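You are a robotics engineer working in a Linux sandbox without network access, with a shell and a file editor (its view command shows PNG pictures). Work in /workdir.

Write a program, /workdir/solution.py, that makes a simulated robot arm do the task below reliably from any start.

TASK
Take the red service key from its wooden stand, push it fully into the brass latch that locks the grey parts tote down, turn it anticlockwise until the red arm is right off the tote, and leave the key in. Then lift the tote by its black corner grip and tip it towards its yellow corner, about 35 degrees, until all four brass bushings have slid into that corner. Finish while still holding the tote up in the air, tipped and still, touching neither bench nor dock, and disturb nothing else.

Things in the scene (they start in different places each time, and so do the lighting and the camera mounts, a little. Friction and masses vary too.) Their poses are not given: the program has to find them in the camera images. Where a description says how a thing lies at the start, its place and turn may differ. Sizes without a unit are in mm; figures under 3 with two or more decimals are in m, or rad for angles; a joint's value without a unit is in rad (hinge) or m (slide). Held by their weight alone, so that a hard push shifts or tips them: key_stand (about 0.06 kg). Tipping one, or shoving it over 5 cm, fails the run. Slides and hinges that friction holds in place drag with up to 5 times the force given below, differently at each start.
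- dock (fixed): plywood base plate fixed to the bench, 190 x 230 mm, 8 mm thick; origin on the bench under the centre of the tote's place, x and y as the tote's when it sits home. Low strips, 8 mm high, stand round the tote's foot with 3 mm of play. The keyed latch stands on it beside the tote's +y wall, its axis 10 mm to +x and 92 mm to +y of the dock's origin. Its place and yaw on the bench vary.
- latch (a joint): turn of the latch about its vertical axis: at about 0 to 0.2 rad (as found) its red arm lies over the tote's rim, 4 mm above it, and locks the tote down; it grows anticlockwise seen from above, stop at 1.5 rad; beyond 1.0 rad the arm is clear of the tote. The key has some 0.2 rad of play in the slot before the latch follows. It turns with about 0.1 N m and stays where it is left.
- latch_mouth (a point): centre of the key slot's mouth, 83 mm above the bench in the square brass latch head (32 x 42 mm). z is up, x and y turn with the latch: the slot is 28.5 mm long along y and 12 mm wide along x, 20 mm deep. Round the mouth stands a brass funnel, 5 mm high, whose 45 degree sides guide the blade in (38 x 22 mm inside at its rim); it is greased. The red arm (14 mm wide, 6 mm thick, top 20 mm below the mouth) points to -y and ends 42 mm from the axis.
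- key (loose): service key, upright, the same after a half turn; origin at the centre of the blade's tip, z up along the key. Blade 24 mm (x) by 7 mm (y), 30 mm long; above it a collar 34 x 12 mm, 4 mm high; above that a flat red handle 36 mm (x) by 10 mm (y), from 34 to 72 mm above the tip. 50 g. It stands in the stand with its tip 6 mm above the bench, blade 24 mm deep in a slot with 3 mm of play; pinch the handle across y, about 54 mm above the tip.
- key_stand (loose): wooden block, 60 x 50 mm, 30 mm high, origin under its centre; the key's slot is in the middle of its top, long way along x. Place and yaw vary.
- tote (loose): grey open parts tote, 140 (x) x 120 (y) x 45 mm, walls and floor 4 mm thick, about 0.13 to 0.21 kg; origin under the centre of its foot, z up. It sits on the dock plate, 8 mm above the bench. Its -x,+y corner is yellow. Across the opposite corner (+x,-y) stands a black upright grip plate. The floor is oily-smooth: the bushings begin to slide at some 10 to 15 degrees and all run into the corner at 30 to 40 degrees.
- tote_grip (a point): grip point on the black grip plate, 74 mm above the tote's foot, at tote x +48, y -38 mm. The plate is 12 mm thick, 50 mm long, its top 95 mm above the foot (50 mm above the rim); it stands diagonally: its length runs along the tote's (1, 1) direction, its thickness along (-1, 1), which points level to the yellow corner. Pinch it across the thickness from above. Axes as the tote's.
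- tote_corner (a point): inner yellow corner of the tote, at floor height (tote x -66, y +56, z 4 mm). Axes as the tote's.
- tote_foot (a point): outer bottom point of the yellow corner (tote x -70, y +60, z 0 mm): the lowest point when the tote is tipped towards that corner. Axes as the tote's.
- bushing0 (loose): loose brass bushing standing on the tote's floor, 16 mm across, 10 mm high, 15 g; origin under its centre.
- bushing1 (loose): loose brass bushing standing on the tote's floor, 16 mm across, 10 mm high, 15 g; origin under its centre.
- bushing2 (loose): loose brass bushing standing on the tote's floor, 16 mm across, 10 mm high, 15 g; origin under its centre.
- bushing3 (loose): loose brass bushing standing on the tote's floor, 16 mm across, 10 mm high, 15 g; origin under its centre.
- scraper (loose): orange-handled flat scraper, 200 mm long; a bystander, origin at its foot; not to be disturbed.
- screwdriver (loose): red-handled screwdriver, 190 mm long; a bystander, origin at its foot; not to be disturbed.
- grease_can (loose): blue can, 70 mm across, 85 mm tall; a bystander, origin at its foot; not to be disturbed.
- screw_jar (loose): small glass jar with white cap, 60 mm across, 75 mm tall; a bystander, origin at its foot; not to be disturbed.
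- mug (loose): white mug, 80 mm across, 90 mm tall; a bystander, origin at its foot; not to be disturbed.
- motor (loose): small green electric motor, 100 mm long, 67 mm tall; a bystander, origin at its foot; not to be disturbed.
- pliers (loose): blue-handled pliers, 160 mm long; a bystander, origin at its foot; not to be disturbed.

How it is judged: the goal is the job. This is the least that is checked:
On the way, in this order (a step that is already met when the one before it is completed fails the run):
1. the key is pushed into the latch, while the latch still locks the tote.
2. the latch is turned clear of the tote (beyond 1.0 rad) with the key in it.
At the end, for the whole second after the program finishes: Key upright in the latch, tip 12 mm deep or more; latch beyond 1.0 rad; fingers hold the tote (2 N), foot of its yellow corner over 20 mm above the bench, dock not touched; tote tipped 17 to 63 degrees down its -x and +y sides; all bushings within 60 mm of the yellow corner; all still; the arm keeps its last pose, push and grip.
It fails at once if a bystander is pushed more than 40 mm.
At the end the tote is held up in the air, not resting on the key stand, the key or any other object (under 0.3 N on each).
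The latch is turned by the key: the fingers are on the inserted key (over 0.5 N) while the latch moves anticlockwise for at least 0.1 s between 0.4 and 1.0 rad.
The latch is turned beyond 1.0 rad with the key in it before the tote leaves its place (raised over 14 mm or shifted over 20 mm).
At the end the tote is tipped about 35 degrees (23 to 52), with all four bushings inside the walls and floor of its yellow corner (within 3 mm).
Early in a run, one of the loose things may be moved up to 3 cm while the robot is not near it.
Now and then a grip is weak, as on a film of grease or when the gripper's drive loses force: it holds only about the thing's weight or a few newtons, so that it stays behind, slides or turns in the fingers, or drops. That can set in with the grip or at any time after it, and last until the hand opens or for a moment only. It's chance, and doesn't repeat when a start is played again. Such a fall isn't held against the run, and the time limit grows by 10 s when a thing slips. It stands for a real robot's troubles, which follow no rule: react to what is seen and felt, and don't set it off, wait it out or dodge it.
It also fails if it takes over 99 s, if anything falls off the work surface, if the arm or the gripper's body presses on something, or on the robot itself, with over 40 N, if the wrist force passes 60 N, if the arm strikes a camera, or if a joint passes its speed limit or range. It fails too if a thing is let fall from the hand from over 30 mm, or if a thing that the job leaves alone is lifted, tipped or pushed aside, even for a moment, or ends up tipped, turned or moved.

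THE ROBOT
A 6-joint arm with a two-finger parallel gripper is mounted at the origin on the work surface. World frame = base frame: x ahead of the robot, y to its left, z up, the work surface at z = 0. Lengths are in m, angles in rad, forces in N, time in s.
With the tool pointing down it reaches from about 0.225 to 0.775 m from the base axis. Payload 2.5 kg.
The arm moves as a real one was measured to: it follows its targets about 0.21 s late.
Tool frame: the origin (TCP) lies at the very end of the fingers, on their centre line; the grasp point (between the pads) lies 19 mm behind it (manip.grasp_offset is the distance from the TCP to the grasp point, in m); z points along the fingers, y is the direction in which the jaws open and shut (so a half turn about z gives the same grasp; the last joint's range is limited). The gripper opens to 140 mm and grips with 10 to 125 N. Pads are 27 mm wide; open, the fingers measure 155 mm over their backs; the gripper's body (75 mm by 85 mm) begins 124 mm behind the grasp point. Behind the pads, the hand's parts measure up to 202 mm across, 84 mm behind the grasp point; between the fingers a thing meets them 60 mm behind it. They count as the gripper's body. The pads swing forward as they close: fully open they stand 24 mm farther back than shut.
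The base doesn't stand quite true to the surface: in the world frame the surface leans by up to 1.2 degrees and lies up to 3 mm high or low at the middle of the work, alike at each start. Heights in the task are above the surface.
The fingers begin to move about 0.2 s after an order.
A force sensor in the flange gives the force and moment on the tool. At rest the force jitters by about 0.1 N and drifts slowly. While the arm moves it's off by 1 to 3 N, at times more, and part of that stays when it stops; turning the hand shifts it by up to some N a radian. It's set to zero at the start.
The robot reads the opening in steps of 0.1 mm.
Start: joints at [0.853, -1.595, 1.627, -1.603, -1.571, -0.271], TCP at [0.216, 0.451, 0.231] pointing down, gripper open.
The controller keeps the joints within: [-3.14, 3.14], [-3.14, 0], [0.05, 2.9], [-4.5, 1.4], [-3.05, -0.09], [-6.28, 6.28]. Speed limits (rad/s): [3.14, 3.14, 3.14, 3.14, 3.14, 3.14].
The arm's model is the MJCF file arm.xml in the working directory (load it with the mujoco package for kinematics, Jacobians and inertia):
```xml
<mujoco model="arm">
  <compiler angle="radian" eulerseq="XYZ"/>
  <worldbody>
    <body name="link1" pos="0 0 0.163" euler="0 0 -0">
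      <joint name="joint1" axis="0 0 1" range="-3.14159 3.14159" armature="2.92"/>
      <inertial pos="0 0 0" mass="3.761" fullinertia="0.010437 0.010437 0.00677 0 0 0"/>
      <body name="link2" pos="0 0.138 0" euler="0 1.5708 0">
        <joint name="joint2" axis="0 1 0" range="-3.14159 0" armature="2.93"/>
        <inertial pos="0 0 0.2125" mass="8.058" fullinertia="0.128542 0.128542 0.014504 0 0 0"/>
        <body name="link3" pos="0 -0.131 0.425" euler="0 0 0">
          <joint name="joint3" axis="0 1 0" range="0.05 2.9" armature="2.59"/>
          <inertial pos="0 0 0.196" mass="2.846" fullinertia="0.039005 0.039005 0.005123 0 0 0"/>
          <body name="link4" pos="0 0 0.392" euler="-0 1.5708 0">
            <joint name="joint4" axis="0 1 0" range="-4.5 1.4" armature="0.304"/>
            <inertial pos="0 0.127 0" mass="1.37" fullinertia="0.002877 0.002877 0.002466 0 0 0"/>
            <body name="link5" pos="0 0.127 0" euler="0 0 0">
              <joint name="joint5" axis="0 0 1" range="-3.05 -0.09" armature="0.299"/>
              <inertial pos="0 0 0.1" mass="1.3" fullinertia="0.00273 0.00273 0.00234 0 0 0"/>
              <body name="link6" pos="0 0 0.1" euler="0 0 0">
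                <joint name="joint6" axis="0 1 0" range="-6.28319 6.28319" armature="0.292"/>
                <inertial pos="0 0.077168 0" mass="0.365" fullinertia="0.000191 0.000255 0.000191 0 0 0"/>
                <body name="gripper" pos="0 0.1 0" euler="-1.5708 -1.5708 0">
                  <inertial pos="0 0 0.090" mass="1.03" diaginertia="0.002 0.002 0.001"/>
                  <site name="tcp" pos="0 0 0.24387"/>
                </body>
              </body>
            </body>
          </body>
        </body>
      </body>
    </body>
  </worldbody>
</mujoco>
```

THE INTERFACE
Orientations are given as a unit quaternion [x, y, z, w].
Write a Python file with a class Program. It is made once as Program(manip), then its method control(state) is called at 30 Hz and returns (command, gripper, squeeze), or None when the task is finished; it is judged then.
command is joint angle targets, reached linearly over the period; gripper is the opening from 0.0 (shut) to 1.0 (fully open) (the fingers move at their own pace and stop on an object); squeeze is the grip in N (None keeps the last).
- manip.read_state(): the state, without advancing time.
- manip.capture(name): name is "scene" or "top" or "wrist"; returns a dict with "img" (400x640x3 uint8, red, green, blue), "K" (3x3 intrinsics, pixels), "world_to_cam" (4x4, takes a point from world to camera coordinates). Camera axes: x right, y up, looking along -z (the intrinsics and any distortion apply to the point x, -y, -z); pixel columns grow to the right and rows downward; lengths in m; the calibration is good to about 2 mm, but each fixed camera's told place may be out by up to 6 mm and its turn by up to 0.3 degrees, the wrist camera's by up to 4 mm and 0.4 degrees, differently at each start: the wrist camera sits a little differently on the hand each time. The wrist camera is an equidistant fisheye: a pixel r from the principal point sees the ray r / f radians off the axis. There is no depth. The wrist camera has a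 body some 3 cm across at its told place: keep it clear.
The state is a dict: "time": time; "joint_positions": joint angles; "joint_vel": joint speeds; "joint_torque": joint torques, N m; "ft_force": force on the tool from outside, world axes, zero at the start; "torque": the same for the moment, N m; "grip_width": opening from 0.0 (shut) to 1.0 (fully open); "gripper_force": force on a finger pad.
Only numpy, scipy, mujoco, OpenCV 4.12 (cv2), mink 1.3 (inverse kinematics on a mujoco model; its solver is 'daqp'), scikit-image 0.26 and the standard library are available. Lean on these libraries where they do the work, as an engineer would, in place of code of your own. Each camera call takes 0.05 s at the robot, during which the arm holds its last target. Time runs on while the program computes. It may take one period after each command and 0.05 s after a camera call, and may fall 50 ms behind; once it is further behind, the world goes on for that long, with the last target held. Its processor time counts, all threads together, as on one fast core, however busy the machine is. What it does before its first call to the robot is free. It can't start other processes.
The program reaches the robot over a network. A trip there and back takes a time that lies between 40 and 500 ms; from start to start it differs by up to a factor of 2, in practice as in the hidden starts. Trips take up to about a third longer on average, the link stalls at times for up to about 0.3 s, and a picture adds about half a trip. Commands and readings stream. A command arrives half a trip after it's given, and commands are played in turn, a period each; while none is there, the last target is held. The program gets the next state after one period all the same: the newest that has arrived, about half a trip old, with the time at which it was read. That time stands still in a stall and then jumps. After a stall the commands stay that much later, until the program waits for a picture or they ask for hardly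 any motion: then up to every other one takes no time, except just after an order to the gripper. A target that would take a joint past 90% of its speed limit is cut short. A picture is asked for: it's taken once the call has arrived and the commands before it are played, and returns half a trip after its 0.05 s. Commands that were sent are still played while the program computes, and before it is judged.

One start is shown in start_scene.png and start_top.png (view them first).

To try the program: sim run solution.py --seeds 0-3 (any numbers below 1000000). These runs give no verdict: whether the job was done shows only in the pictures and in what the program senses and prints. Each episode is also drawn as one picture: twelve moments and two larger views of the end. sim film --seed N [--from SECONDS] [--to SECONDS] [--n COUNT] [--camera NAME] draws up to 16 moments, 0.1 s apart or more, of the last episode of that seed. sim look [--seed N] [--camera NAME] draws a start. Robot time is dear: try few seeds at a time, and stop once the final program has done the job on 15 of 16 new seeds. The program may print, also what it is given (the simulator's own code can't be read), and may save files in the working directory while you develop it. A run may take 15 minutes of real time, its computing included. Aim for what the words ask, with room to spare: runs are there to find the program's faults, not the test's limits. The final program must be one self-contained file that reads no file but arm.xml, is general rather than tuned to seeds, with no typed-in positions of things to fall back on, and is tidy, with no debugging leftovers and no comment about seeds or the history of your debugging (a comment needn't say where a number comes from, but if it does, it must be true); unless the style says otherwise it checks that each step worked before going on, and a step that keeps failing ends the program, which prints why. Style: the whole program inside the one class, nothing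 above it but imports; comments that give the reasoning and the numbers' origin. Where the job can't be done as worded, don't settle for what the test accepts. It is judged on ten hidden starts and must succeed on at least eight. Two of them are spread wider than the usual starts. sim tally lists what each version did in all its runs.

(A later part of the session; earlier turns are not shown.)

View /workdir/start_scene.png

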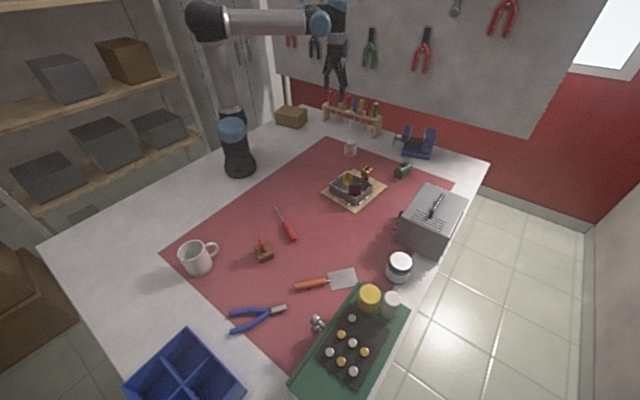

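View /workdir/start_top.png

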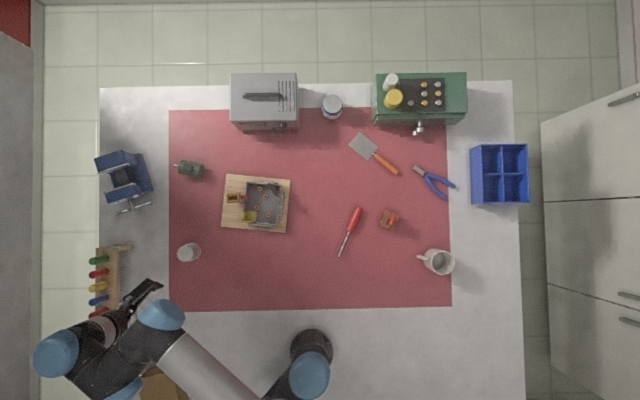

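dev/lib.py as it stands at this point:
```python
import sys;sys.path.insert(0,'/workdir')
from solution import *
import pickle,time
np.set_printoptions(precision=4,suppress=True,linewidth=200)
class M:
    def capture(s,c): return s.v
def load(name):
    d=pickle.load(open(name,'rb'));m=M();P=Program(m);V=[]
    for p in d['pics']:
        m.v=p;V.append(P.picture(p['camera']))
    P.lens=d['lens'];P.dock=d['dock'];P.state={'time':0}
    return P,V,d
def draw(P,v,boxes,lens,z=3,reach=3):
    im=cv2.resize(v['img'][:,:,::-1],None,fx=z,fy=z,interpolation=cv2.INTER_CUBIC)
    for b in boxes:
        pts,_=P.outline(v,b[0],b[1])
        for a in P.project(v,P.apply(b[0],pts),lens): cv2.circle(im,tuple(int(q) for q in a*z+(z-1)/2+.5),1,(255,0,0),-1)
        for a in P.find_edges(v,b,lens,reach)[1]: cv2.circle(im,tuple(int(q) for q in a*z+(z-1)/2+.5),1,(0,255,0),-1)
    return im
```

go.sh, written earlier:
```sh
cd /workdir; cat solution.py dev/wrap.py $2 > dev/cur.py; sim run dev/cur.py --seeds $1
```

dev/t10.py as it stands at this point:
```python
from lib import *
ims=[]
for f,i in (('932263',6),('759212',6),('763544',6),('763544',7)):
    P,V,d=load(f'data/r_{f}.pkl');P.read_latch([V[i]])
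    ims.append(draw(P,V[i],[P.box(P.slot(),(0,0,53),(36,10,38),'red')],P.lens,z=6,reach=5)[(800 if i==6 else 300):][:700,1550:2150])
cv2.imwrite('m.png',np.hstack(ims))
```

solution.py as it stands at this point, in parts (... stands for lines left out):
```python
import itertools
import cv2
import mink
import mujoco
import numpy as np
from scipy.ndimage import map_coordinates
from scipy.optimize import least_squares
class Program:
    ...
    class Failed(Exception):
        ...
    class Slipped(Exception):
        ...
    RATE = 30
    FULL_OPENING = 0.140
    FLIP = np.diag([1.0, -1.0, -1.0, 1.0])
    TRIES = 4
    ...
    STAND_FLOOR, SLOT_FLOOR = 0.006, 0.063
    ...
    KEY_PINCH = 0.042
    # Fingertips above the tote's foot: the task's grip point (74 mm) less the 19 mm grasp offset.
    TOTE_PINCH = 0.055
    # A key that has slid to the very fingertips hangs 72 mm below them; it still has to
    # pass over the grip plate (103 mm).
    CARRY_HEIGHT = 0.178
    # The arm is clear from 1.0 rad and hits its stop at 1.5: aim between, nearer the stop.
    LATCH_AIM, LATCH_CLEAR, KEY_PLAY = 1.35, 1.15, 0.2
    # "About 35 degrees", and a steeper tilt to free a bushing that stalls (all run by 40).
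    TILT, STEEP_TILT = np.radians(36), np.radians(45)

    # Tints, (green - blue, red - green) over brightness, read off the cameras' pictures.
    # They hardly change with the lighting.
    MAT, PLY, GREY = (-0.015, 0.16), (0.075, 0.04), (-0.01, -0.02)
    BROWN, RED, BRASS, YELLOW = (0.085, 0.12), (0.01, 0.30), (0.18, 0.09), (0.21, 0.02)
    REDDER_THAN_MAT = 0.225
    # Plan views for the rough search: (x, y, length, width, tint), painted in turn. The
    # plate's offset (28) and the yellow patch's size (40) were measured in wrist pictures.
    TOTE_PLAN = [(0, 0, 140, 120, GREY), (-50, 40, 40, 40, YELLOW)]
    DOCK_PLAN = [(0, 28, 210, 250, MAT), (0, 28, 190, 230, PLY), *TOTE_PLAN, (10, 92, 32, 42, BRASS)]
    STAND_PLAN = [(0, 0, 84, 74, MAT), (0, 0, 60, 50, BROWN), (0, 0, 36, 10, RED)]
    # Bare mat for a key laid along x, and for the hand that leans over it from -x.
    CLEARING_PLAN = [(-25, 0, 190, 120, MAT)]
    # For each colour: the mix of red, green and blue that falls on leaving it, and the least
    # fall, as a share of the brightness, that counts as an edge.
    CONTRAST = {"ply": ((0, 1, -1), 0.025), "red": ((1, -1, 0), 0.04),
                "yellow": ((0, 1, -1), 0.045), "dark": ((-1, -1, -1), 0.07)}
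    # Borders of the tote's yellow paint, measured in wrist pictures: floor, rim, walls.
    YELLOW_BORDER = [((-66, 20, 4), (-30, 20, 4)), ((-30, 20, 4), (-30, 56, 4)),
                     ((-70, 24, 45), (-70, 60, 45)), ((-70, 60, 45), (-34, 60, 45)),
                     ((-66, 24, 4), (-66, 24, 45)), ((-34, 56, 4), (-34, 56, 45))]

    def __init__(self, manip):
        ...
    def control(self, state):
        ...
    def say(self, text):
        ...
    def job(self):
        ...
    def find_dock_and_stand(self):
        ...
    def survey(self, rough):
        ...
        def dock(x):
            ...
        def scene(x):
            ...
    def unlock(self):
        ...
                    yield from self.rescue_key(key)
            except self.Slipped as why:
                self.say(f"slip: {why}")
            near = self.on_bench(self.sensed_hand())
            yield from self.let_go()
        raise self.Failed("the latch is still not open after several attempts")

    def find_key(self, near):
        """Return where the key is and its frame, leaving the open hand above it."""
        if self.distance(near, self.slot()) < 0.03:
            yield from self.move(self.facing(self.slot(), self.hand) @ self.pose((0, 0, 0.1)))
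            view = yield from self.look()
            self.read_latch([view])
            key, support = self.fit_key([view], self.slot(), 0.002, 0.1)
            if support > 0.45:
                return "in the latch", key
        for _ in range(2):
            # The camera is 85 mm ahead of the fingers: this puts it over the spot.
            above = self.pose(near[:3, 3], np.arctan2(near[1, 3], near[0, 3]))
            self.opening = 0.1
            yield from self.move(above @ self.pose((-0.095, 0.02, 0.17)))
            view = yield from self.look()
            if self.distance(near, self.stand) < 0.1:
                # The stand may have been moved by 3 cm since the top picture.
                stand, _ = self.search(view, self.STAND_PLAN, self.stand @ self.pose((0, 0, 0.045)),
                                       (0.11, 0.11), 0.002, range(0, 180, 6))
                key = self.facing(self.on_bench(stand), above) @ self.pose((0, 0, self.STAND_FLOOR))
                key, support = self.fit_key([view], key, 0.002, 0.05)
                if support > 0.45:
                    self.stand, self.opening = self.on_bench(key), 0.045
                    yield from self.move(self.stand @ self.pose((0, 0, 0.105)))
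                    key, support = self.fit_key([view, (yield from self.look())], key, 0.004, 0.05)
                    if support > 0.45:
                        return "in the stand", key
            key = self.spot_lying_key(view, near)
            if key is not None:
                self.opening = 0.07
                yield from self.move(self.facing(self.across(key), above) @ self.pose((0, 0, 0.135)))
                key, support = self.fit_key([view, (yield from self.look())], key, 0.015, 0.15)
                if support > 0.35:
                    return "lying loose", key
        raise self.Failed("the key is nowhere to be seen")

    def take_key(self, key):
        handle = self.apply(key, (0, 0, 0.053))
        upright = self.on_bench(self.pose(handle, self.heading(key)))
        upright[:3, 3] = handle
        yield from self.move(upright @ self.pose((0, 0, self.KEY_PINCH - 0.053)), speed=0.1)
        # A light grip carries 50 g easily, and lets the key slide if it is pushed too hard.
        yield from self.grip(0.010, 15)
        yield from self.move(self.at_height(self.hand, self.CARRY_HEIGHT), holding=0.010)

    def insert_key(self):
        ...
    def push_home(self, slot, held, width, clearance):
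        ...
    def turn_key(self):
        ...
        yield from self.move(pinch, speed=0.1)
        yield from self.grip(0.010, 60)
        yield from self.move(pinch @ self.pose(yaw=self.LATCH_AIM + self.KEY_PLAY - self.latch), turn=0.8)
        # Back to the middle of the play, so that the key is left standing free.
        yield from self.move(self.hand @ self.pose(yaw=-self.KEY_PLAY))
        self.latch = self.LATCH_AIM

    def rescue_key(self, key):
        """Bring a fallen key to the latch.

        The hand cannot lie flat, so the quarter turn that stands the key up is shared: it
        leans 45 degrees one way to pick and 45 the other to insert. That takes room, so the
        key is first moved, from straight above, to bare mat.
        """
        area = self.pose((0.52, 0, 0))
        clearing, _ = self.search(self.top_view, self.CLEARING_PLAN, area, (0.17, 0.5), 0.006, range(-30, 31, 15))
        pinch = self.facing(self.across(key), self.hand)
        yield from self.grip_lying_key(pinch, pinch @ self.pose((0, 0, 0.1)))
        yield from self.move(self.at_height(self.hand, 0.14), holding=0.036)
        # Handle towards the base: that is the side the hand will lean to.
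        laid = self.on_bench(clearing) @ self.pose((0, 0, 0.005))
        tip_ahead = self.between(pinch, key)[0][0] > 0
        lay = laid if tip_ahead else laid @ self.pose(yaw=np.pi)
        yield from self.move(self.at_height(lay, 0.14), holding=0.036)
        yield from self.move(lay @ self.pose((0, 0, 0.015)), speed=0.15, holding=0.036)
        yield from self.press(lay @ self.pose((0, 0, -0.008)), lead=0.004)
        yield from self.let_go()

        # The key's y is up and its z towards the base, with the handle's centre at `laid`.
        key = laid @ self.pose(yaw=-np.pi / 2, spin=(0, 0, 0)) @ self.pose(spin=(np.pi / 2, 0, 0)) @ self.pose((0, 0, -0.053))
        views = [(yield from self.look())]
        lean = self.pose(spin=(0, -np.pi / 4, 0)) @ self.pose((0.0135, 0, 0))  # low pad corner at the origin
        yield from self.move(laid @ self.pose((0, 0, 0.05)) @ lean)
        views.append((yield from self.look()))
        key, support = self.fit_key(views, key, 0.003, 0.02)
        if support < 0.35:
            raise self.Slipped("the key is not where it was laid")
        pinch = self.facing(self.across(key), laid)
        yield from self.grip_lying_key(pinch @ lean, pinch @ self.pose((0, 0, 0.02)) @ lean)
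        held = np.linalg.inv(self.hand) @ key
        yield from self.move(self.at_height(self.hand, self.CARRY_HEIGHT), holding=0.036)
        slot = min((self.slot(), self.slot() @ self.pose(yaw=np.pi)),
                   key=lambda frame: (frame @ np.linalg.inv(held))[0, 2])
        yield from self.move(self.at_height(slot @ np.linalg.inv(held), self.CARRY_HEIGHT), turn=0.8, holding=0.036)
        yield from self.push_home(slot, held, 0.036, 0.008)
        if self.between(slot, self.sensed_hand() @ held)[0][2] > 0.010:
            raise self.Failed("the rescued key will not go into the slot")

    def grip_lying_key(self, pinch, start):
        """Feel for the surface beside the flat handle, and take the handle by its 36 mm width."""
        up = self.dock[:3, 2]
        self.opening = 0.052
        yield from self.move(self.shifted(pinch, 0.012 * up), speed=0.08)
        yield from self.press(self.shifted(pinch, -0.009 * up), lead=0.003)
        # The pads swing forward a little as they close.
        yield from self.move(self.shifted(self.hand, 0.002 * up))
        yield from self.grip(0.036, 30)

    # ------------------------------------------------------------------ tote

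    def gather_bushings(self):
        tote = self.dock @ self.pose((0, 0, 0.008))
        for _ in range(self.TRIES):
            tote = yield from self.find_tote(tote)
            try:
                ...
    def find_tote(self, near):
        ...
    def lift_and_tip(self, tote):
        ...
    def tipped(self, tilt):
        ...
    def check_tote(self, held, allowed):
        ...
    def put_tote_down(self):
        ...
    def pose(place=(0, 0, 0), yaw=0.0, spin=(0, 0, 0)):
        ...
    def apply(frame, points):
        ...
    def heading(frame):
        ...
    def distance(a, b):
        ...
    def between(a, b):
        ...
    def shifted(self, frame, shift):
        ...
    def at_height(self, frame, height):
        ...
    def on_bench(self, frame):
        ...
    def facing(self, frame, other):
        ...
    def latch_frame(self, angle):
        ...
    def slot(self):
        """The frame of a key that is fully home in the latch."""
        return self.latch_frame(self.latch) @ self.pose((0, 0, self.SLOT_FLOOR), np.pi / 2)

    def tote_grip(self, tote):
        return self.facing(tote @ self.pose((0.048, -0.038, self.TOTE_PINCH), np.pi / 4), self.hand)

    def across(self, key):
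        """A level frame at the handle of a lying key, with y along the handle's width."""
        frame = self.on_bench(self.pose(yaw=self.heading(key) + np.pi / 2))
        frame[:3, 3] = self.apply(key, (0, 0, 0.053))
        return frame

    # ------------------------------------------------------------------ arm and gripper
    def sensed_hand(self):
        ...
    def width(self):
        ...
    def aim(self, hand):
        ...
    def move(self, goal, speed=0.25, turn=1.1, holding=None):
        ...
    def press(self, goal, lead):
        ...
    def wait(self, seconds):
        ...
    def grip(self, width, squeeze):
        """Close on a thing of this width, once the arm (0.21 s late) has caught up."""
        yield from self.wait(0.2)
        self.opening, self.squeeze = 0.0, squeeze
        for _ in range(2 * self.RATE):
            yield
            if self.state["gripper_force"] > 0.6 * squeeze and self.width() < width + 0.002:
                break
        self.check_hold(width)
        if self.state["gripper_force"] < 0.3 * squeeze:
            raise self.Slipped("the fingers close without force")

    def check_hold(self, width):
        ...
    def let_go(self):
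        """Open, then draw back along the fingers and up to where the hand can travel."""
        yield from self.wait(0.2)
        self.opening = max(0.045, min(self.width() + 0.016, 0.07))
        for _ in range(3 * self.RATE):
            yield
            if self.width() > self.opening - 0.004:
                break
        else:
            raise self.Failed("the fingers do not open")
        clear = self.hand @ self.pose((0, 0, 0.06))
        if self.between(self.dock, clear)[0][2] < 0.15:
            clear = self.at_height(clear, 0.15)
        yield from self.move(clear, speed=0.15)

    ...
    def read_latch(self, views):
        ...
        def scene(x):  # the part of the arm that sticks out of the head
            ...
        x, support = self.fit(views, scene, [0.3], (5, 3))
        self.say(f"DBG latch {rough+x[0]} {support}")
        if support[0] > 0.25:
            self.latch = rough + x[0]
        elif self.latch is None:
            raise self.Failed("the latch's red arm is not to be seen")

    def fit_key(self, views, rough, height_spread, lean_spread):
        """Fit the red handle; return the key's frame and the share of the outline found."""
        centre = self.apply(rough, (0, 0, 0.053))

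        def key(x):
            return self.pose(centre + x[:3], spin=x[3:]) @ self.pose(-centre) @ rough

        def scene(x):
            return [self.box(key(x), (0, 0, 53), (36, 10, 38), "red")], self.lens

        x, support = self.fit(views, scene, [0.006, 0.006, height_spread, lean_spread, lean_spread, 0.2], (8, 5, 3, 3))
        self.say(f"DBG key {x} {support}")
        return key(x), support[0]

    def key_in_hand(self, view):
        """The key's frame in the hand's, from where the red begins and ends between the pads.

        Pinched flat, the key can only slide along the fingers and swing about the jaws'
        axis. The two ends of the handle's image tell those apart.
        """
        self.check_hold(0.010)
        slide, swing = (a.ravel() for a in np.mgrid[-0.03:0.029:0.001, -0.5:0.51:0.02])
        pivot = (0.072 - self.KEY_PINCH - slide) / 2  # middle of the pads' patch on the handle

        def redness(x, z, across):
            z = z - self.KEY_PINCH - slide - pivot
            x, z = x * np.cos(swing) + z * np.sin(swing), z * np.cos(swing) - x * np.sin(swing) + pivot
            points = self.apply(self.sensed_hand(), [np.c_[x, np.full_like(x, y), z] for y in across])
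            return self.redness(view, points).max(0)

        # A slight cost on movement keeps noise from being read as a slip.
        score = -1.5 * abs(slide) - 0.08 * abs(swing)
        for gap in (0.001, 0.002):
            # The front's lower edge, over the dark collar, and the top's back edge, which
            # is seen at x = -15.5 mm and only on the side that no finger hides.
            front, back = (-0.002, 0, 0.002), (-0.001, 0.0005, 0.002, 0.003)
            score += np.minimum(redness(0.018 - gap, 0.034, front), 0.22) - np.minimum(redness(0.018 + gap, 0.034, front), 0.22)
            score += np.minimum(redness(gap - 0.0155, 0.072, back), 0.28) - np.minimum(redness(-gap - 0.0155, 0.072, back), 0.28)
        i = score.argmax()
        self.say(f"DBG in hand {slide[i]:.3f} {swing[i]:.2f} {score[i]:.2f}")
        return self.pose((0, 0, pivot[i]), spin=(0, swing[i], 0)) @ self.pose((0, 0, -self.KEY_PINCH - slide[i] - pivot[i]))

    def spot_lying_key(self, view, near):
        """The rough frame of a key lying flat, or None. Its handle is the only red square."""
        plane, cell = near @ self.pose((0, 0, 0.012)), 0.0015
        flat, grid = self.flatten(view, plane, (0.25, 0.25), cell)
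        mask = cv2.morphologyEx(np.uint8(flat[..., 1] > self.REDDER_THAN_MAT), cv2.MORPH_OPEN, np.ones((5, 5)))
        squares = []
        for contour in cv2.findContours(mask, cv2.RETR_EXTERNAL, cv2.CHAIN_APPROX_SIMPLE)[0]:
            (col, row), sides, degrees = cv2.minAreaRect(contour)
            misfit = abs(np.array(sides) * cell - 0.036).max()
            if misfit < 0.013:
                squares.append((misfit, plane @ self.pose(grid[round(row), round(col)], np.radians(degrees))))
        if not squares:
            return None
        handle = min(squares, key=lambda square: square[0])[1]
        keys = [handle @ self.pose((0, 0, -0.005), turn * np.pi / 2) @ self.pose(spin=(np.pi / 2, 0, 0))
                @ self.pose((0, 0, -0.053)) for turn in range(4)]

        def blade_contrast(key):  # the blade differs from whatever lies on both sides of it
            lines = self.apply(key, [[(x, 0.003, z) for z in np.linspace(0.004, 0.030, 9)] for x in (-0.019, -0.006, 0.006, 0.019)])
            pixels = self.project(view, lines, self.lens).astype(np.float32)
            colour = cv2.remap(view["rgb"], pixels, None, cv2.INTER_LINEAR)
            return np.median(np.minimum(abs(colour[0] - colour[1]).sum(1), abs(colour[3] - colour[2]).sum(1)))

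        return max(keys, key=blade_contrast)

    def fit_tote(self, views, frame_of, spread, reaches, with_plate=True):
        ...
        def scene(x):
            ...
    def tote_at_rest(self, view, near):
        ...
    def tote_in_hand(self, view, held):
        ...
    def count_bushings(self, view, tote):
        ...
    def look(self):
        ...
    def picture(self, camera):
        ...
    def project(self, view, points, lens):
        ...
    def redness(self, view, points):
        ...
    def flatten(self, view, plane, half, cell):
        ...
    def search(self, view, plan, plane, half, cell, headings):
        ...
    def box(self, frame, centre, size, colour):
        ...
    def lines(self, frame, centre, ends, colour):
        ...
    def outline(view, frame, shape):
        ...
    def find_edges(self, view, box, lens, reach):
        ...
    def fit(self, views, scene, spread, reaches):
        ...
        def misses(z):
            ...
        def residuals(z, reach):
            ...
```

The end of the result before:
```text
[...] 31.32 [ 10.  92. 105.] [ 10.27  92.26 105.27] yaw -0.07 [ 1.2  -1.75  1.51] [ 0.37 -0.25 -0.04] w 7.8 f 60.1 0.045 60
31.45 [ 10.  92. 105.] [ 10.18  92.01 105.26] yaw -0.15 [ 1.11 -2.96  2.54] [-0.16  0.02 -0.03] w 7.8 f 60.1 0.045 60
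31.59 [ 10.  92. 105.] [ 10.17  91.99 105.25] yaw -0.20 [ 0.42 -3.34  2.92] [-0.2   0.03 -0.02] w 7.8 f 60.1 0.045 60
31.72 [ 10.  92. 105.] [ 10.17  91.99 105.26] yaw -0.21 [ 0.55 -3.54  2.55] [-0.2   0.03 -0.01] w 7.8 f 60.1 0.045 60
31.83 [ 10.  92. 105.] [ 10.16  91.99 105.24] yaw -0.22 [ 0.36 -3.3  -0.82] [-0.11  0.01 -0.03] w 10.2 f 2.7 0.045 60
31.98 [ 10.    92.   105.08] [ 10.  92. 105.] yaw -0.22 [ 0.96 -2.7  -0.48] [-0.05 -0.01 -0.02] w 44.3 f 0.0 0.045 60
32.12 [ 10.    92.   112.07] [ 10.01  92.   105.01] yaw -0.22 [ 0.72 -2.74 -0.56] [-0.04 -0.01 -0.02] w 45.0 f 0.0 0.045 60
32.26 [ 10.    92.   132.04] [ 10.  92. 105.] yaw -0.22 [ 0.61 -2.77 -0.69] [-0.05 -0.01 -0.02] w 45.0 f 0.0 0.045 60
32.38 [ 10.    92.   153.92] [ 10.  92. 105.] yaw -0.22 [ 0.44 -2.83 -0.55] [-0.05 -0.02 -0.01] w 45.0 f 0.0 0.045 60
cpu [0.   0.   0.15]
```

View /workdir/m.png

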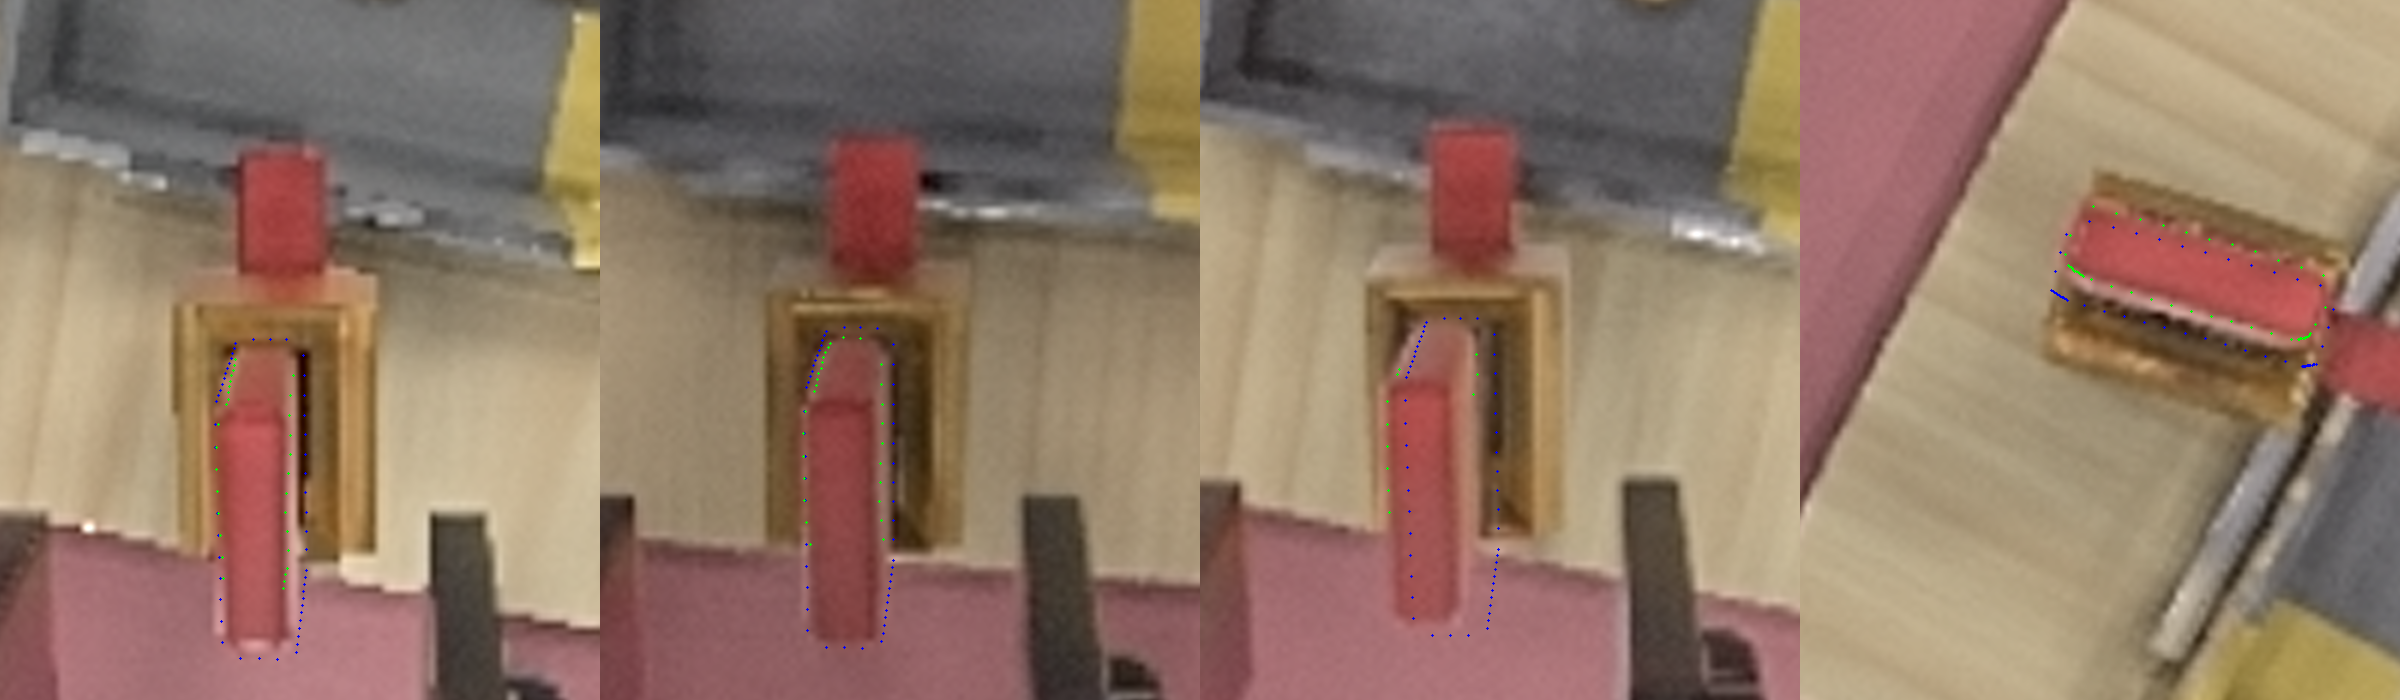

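```bash
cd /workdir; python - <<'E'
s=open('solution.py').read()
def R(a,b,n=1):
    global s
    assert s.count(a)>=1,a
    s=s.replace(a,b)
R('"red": ((1, -1, 0), 0.04)','"red": ((1, -1, 0), 0.028)')
R('1.35, 1.15, 0.2','1.35, 1.15, 0.24')
a=s.index('    def fit_key(');b=s.index('    def key_in_hand(')
s=s[:a]+'''    def fit_key(self, views, rough, height_spread, lean_spread):
        """Fit the red handle near `rough`; return the key's frame, or None if it is not there."""
        centre = self.apply(rough, (0, 0, 0.053))

        def key(x):
            return self.pose(centre + x[:3], spin=x[3:]) @ self.pose(-centre) @ rough

        def scene(x):
            return [self.box(key(x), (0, 0, 53), (36, 10, 38), "red")], self.lens

        x, support = self.fit(views, scene, [0.006, 0.006, height_spread, lean_spread, lean_spread, 0.2], (8, 5, 3, 3))
        # Glancing light can wash out the edges, so the proof is red right through the handle.
        inside = self.apply(key(x), [(a, 0, z) for a in np.linspace(-0.012, 0.012, 7) for z in (0.050, 0.060, 0.068)])
        self.say(f"DBG key {x} {support} {[np.percentile(self.redness(view, inside),(25,50)) for view in views]}")
        return key(x) if all(np.median(self.redness(view, inside)) > 0.21 for view in views) else None

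'''+s[b:]
a=s.index('    def find_key(');b=s.index('    def take_key(')
s=s[:a]+'''    def find_key(self, near):
        """Return where the key is and its frame, leaving the open hand above it."""
        for _ in range(2):
            if self.distance(near, self.slot()) < 0.04:
                yield from self.move(self.facing(self.slot(), self.hand) @ self.pose((0, 0, 0.1)))
                view = yield from self.look()
                self.read_latch([view])
                key = self.fit_key([view], self.slot(), 0.001, 0.03)
                if key is not None:
                    return "in the latch", key
            # The camera is 85 mm ahead of the fingers and 20 aside: this puts it over the spot.
            above = self.pose(near[:3, 3], np.arctan2(near[1, 3], near[0, 3]))
            self.opening = 0.1
            yield from self.move(above @ self.pose((-0.095, 0.02, 0.17)))
            view = yield from self.look()
            if self.distance(near, self.stand) < 0.1:
                # The stand may have been moved by 3 cm since it was last seen.
                stand, _ = self.search(view, self.STAND_PLAN, self.stand @ self.pose((0, 0, 0.045)),
                                       (0.11, 0.11), 0.002, range(0, 180, 6))
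                rough = self.facing(self.on_bench(stand), above) @ self.pose((0, 0, self.STAND_FLOOR))
                key = self.fit_key([view], rough, 0.001, 0.03)
                if key is not None:
                    self.stand, self.opening = self.on_bench(key), 0.045
                    yield from self.move(self.stand @ self.pose((0, 0, 0.105)))
                    key = self.fit_key([view, (yield from self.look())], key, 0.002, 0.03)
                    if key is not None:
                        return "in the stand", key
                    continue
            rough = self.spot_lying_key(view, near)
            if rough is not None:
                self.opening = 0.07
                yield from self.move(self.facing(self.across(rough), above) @ self.pose((-0.03, 0, 0.135)))
                key = self.fit_key([view, (yield from self.look())], rough, 0.015, 0.15)
                if key is not None:
                    return "lying loose", key
        raise self.Failed("the key is nowhere to be seen")

'''+s[b:]
a=s.index('    def rescue_key(');b=s.index('    # ------------------------------------------------------------------ tote')
s=s[:a]+'''    def rescue_key(self, key):
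        """Bring a fallen key to the latch.

        The hand cannot lie flat, so the quarter turn that stands the key up is shared: the
        hand leans 45 degrees when it picks the key and 45 the other way when it inserts it.
        That takes room, so the key is first moved, from straight above, to bare mat.
        """
        laid = yield from self.lay_key_clear(key)
        yield from self.move(laid @ self.pose((-0.06, 0, 0.15)))
        view = yield from self.look()
        # Leaning towards the base, camera uppermost, with the pads' low corner at the origin.
        lean = self.pose(spin=(0, -np.pi / 4, 0)) @ self.pose((0.0135, 0, 0))
        yield from self.move(laid @ self.pose((0, 0, 0.05)) @ lean, turn=0.8)
        key = self.fit_key([view, (yield from self.look())], self.lying(laid), 0.003, 0.03)
        if key is None:
            raise self.Slipped("the key is not where it was laid")
        yield from self.grip_lying_key(self.across(key) @ lean)
        held = np.linalg.inv(self.hand) @ key
        yield from self.move(self.at_height(self.hand, self.CARRY_HEIGHT), holding=0.036)
        # Of the slot's two ways round, the one that leans the hand to the base, over free bench.
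        slot = min((self.slot(), self.slot() @ self.pose(yaw=np.pi)), key=lambda way: (way @ np.linalg.inv(held))[0, 2])
        yield from self.move(self.at_height(slot @ np.linalg.inv(held), self.CARRY_HEIGHT), turn=0.9, holding=0.036)
        yield from self.push_home(slot, held, 0.036, 0.008)
        if self.between(slot, self.sensed_hand() @ held)[0][2] > 0.017:
            raise self.Failed("the rescued key will not go into the slot")

    def lay_key_clear(self, key):
        """Lay the key on bare mat, tip away from the base; return the level frame at its handle."""
        clearing, _ = self.search(self.top_view, self.CLEARING_PLAN, self.pose((0.52, 0, 0)), (0.19, 0.45), 0.006, (-20, 0, 20))
        laid = self.on_bench(clearing) @ self.pose((0, 0, 0.005))
        pinch = self.facing(self.across(key), self.hand)
        yield from self.move(pinch @ self.pose((0, 0, 0.11)))
        yield from self.grip_lying_key(pinch)
        place = laid @ np.linalg.inv(self.across(key)) @ pinch
        for goal in (self.at_height(self.hand, 0.14), self.at_height(place, 0.14), self.at_height(place, 0.015)):
            yield from self.move(goal, speed=0.2, holding=0.036)
        yield from self.press(self.at_height(place, -0.005), lead=0.004)
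        yield from self.let_go()
        return laid

    def grip_lying_key(self, pinch):
        """Feel for the surface beside the flat handle, and take the handle by its 36 mm width."""
        up = self.dock[:3, 2]
        self.opening = 0.052
        yield from self.move(self.shifted(pinch, 0.008 * up), speed=0.1)
        yield from self.press(self.shifted(pinch, -0.010 * up), lead=0.003)
        # Off the surface again, as the pads swing forward a little when they close.
        yield from self.move(self.shifted(self.hand, 0.0015 * up))
        yield from self.grip(0.036, 30)

'''+s[b:]
R('''    def across(self, key):
        """A level frame at the handle of a lying key, with y along the handle's width."""''','''    def lying(self, handle):
        """The frame of a key lying flat (y up), given the level frame at its handle (x to the tip)."""
        return handle @ self.pose(yaw=-np.pi / 2) @ self.pose(spin=(np.pi / 2, 0, 0)) @ self.pose((0, 0, -0.053))

    def across(self, key):
        """The level frame at the handle of a lying key, with x towards its tip."""''')
R('''        keys = [handle @ self.pose((0, 0, -0.005), turn * np.pi / 2) @ self.pose(spin=(np.pi / 2, 0, 0))
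                @ self.pose((0, 0, -0.053)) for turn in range(4)]
''','''        keys = [self.lying(handle @ self.pose((0, 0, -0.005), turn * np.pi / 2)) for turn in range(4)]
''')
R('''[0][2] < 0.15:
            clear = self.at_height(clear, 0.15)''','''[0][2] < 0.16:
            clear = self.at_height(clear, 0.16)''')
R('''        if self.state["gripper_force"] < 0.3 * squeeze:
            raise self.Slipped("the fingers close without force")''','''        if self.state["gripper_force"] < 0.6 * squeeze:
            raise self.Slipped("the fingers close without force")''')
open('solution.py','w').write(s)
E
cat > dev/t10.py <<'E'
from lib import *
for f,i,neg in (('932263',6,3),('759212',6,3),('763544',6,3),('580516',13,3)):
    P,V,d=load(f'data/r_{f}.pkl');P.say=lambda t:print(t) if 'key' in t else 0;P.read_latch([V[i]])
    print(P.fit_key([V[i]],P.slot(),.001,.03) is not None)
    for n in (2,3): P.read_latch([V[n]]);print('neg',P.fit_key([V[n]],P.slot(),.001,.03) is not None)
    c,e=P.search(V[0], P.CLEARING_PLAN, P.pose((0.52, 0, 0)), (0.19, 0.45), 0.006, (-20, 0, 20));print(c[:2,3],P.heading(c),e)
print('empty stand',P.fit_key([V[8]],P.on_bench(V[8]['hand'])@P.pose((0,0,.006)),.001,.03))
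E
python dev/t10.py
```

```text
DBG key [ 0.0011  0.0004 -0.     -0.0106 -0.0176 -0.0383] [0.8269] [array([0.2339, 0.2478])]
True
DBG key [0. 0. 0. 0. 0. 0.] [0.] [array([0.0935, 0.1056])]
neg False
DBG key [ 0.0052 -0.0011 -0.     -0.0002 -0.0008  0.097 ] [0.0769] [array([0.125 , 0.1283])]
neg False
[ 0.576 -0.072] 0.3490658503988659 0.008640746552955788
DBG key [ 0.0005  0.0013 -0.     -0.0124 -0.001  -0.0092] [0.6731] [array([0.2228, 0.2393])]
True
DBG key [0. 0. 0. 0. 0. 0.] [0.] [array([0.0751, 0.0896])]
neg False
DBG key [0. 0. 0. 0. 0. 0.] [0.] [array([0.1088, 0.13  ])]
neg False
[ 0.576 -0.318] 0.3490658503988659 0.008814276351197905
DBG key [ 0.0032  0.0013  0.     -0.0013  0.0091 -0.0423] [0.5577] [array([0.2192, 0.23  ])]
True
DBG key [0. 0. 0. 0. 0. 0.] [0.] [array([0.0652, 0.0918])]
neg False
DBG key [0. 0. 0. 0. 0. 0.] [0.] [array([0.1159, 0.1313])]
neg False
[ 0.576 -0.18 ] -0.3490658503988659 0.010402790302599366
DBG key [ 0.0009  0.0017 -0.0001  0.0031  0.0084  0.0504] [0.9808] [array([0.2675, 0.271 ])]
True
DBG key [0. 0. 0. 0. 0. 0.] [0.] [array([0.0539, 0.0803])]
neg False
DBG key [0. 0. 0. 0. 0. 0.] [0.] [array([0.1465, 0.1578])]
neg False
[0.474 0.312] 0.0 0.010142670649328327
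DBG key [ 0.0001  0.0075  0.      0.0101  0.0001 -0.1378] [0.1923] [array([0.1114, 0.1129])]
empty stand None
```

```bash
cd /workdir; sed -i 's/inside)) > 0.21 for/inside)) > 0.195 for/; s/(-25, 0, 190, 120, MAT)/(-25, 0, 190, 150, MAT)/' solution.py
cat > dev/mkfault.py <<'E'
import sys
kd,td,dur=sys.argv[1:4]
print(f'''
_B2=Program
class Program(_B2):
    _n=0;_k=None;_t=None
    def insert_key(self):
        if self._k is None and {kd}>=0: self._k=self._n+{kd}*30
        yield from super().insert_key()
    def tipped(self,t):
        if self._t is None and {td}>=0: self._t=self._n+{td}*30
        return super().tipped(t)
    def fault(self,out):
        self._n+=1
        for t0 in (self._k,self._t):
            if t0 is not None and t0<=self._n<t0+{dur}*30: return out[0],14.5/140,out[2]
        return out
''')
E
python dev/mkfault.py 0.6 2.6 0.6 > dev/f.py; bash dev/go.sh 4-5 dev/f.py
```

```text
seed 4: ran (43.33 s, 0.25 s of it while the program computed)
  peaks (forces smoothed over 0.04 s; joint_speed as a share of its limit): {'wrist_N': 29.3, 'joint_speed': 0.65}
  printed:
      9.2 s  DBG latch 0.19733041534432202 [0.8182]
      9.2 s  dock found, latch at 0.20 rad
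     11.6 s  DBG key [-0.0004  0.0007 -0.0001  0.0002  0.0011 -0.0232] [1.] [array([0.2574, 0.2578])]
     13.4 s  DBG key [ 0.0001 -0.0007 -0.0021 -0.0024 -0.0001 -0.0138] [0.975] [array([0.2548, 0.2566]), array([0.2504, 0.2655])]
     13.4 s  key in the stand, latch at 0.20 rad
     17.8 s  slip: the fingers are 1 mm apart, not 10
     24.3 s  DBG key [ 0.0014 -0.0024  0.0083 -0.0501 -0.0025  0.0163] [0.7885] [array([0.2944, 0.3069]), array([0.2518, 0.2578])]
     24.3 s  key lying loose, latch at 0.20 rad
     41.7 s  giving up: the hand's goal is out of reach
    data/r_763544.pkl
seed 5: ran (40.77 s, 0.27 s of it while the program computed)
  peaks (forces smoothed over 0.04 s; joint_speed as a share of its limit): {'wrist_N': 56.54, 'joint_speed': 0.72}
  printed:
      8.7 s  DBG latch 0.07633624264161869 [0.8182]
      8.7 s  dock found, latch at 0.08 rad
     11.5 s  DBG key [ 0.0021 -0.0007 -0.0001  0.0302 -0.0281 -0.0449] [1.] [array([0.2908, 0.2952])]
     13.1 s  DBG key [ 0.0004 -0.0001 -0.     -0.027  -0.0066 -0.0143] [0.8173] [array([0.291 , 0.2949]), array([0.2682, 0.2752])]
     13.1 s  key in the stand, latch at 0.08 rad
     17.2 s  slip: the fingers are 1 mm apart, not 10
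     23.6 s  DBG key [ 0.0002 -0.0009  0.0026  0.0117 -0.0492  0.0235] [0.9615] [array([0.3205, 0.33  ]), array([0.326 , 0.3389])]
     23.6 s  key lying loose, latch at 0.08 rad
     39.2 s  giving up: the hand's goal is out of reach
    data/r_28167.pkl
seed 4 drawn, picture: /workdir/pics/film_11_4.png
seed 5 drawn, picture: /workdir/pics/film_11_5.png
2 run
```

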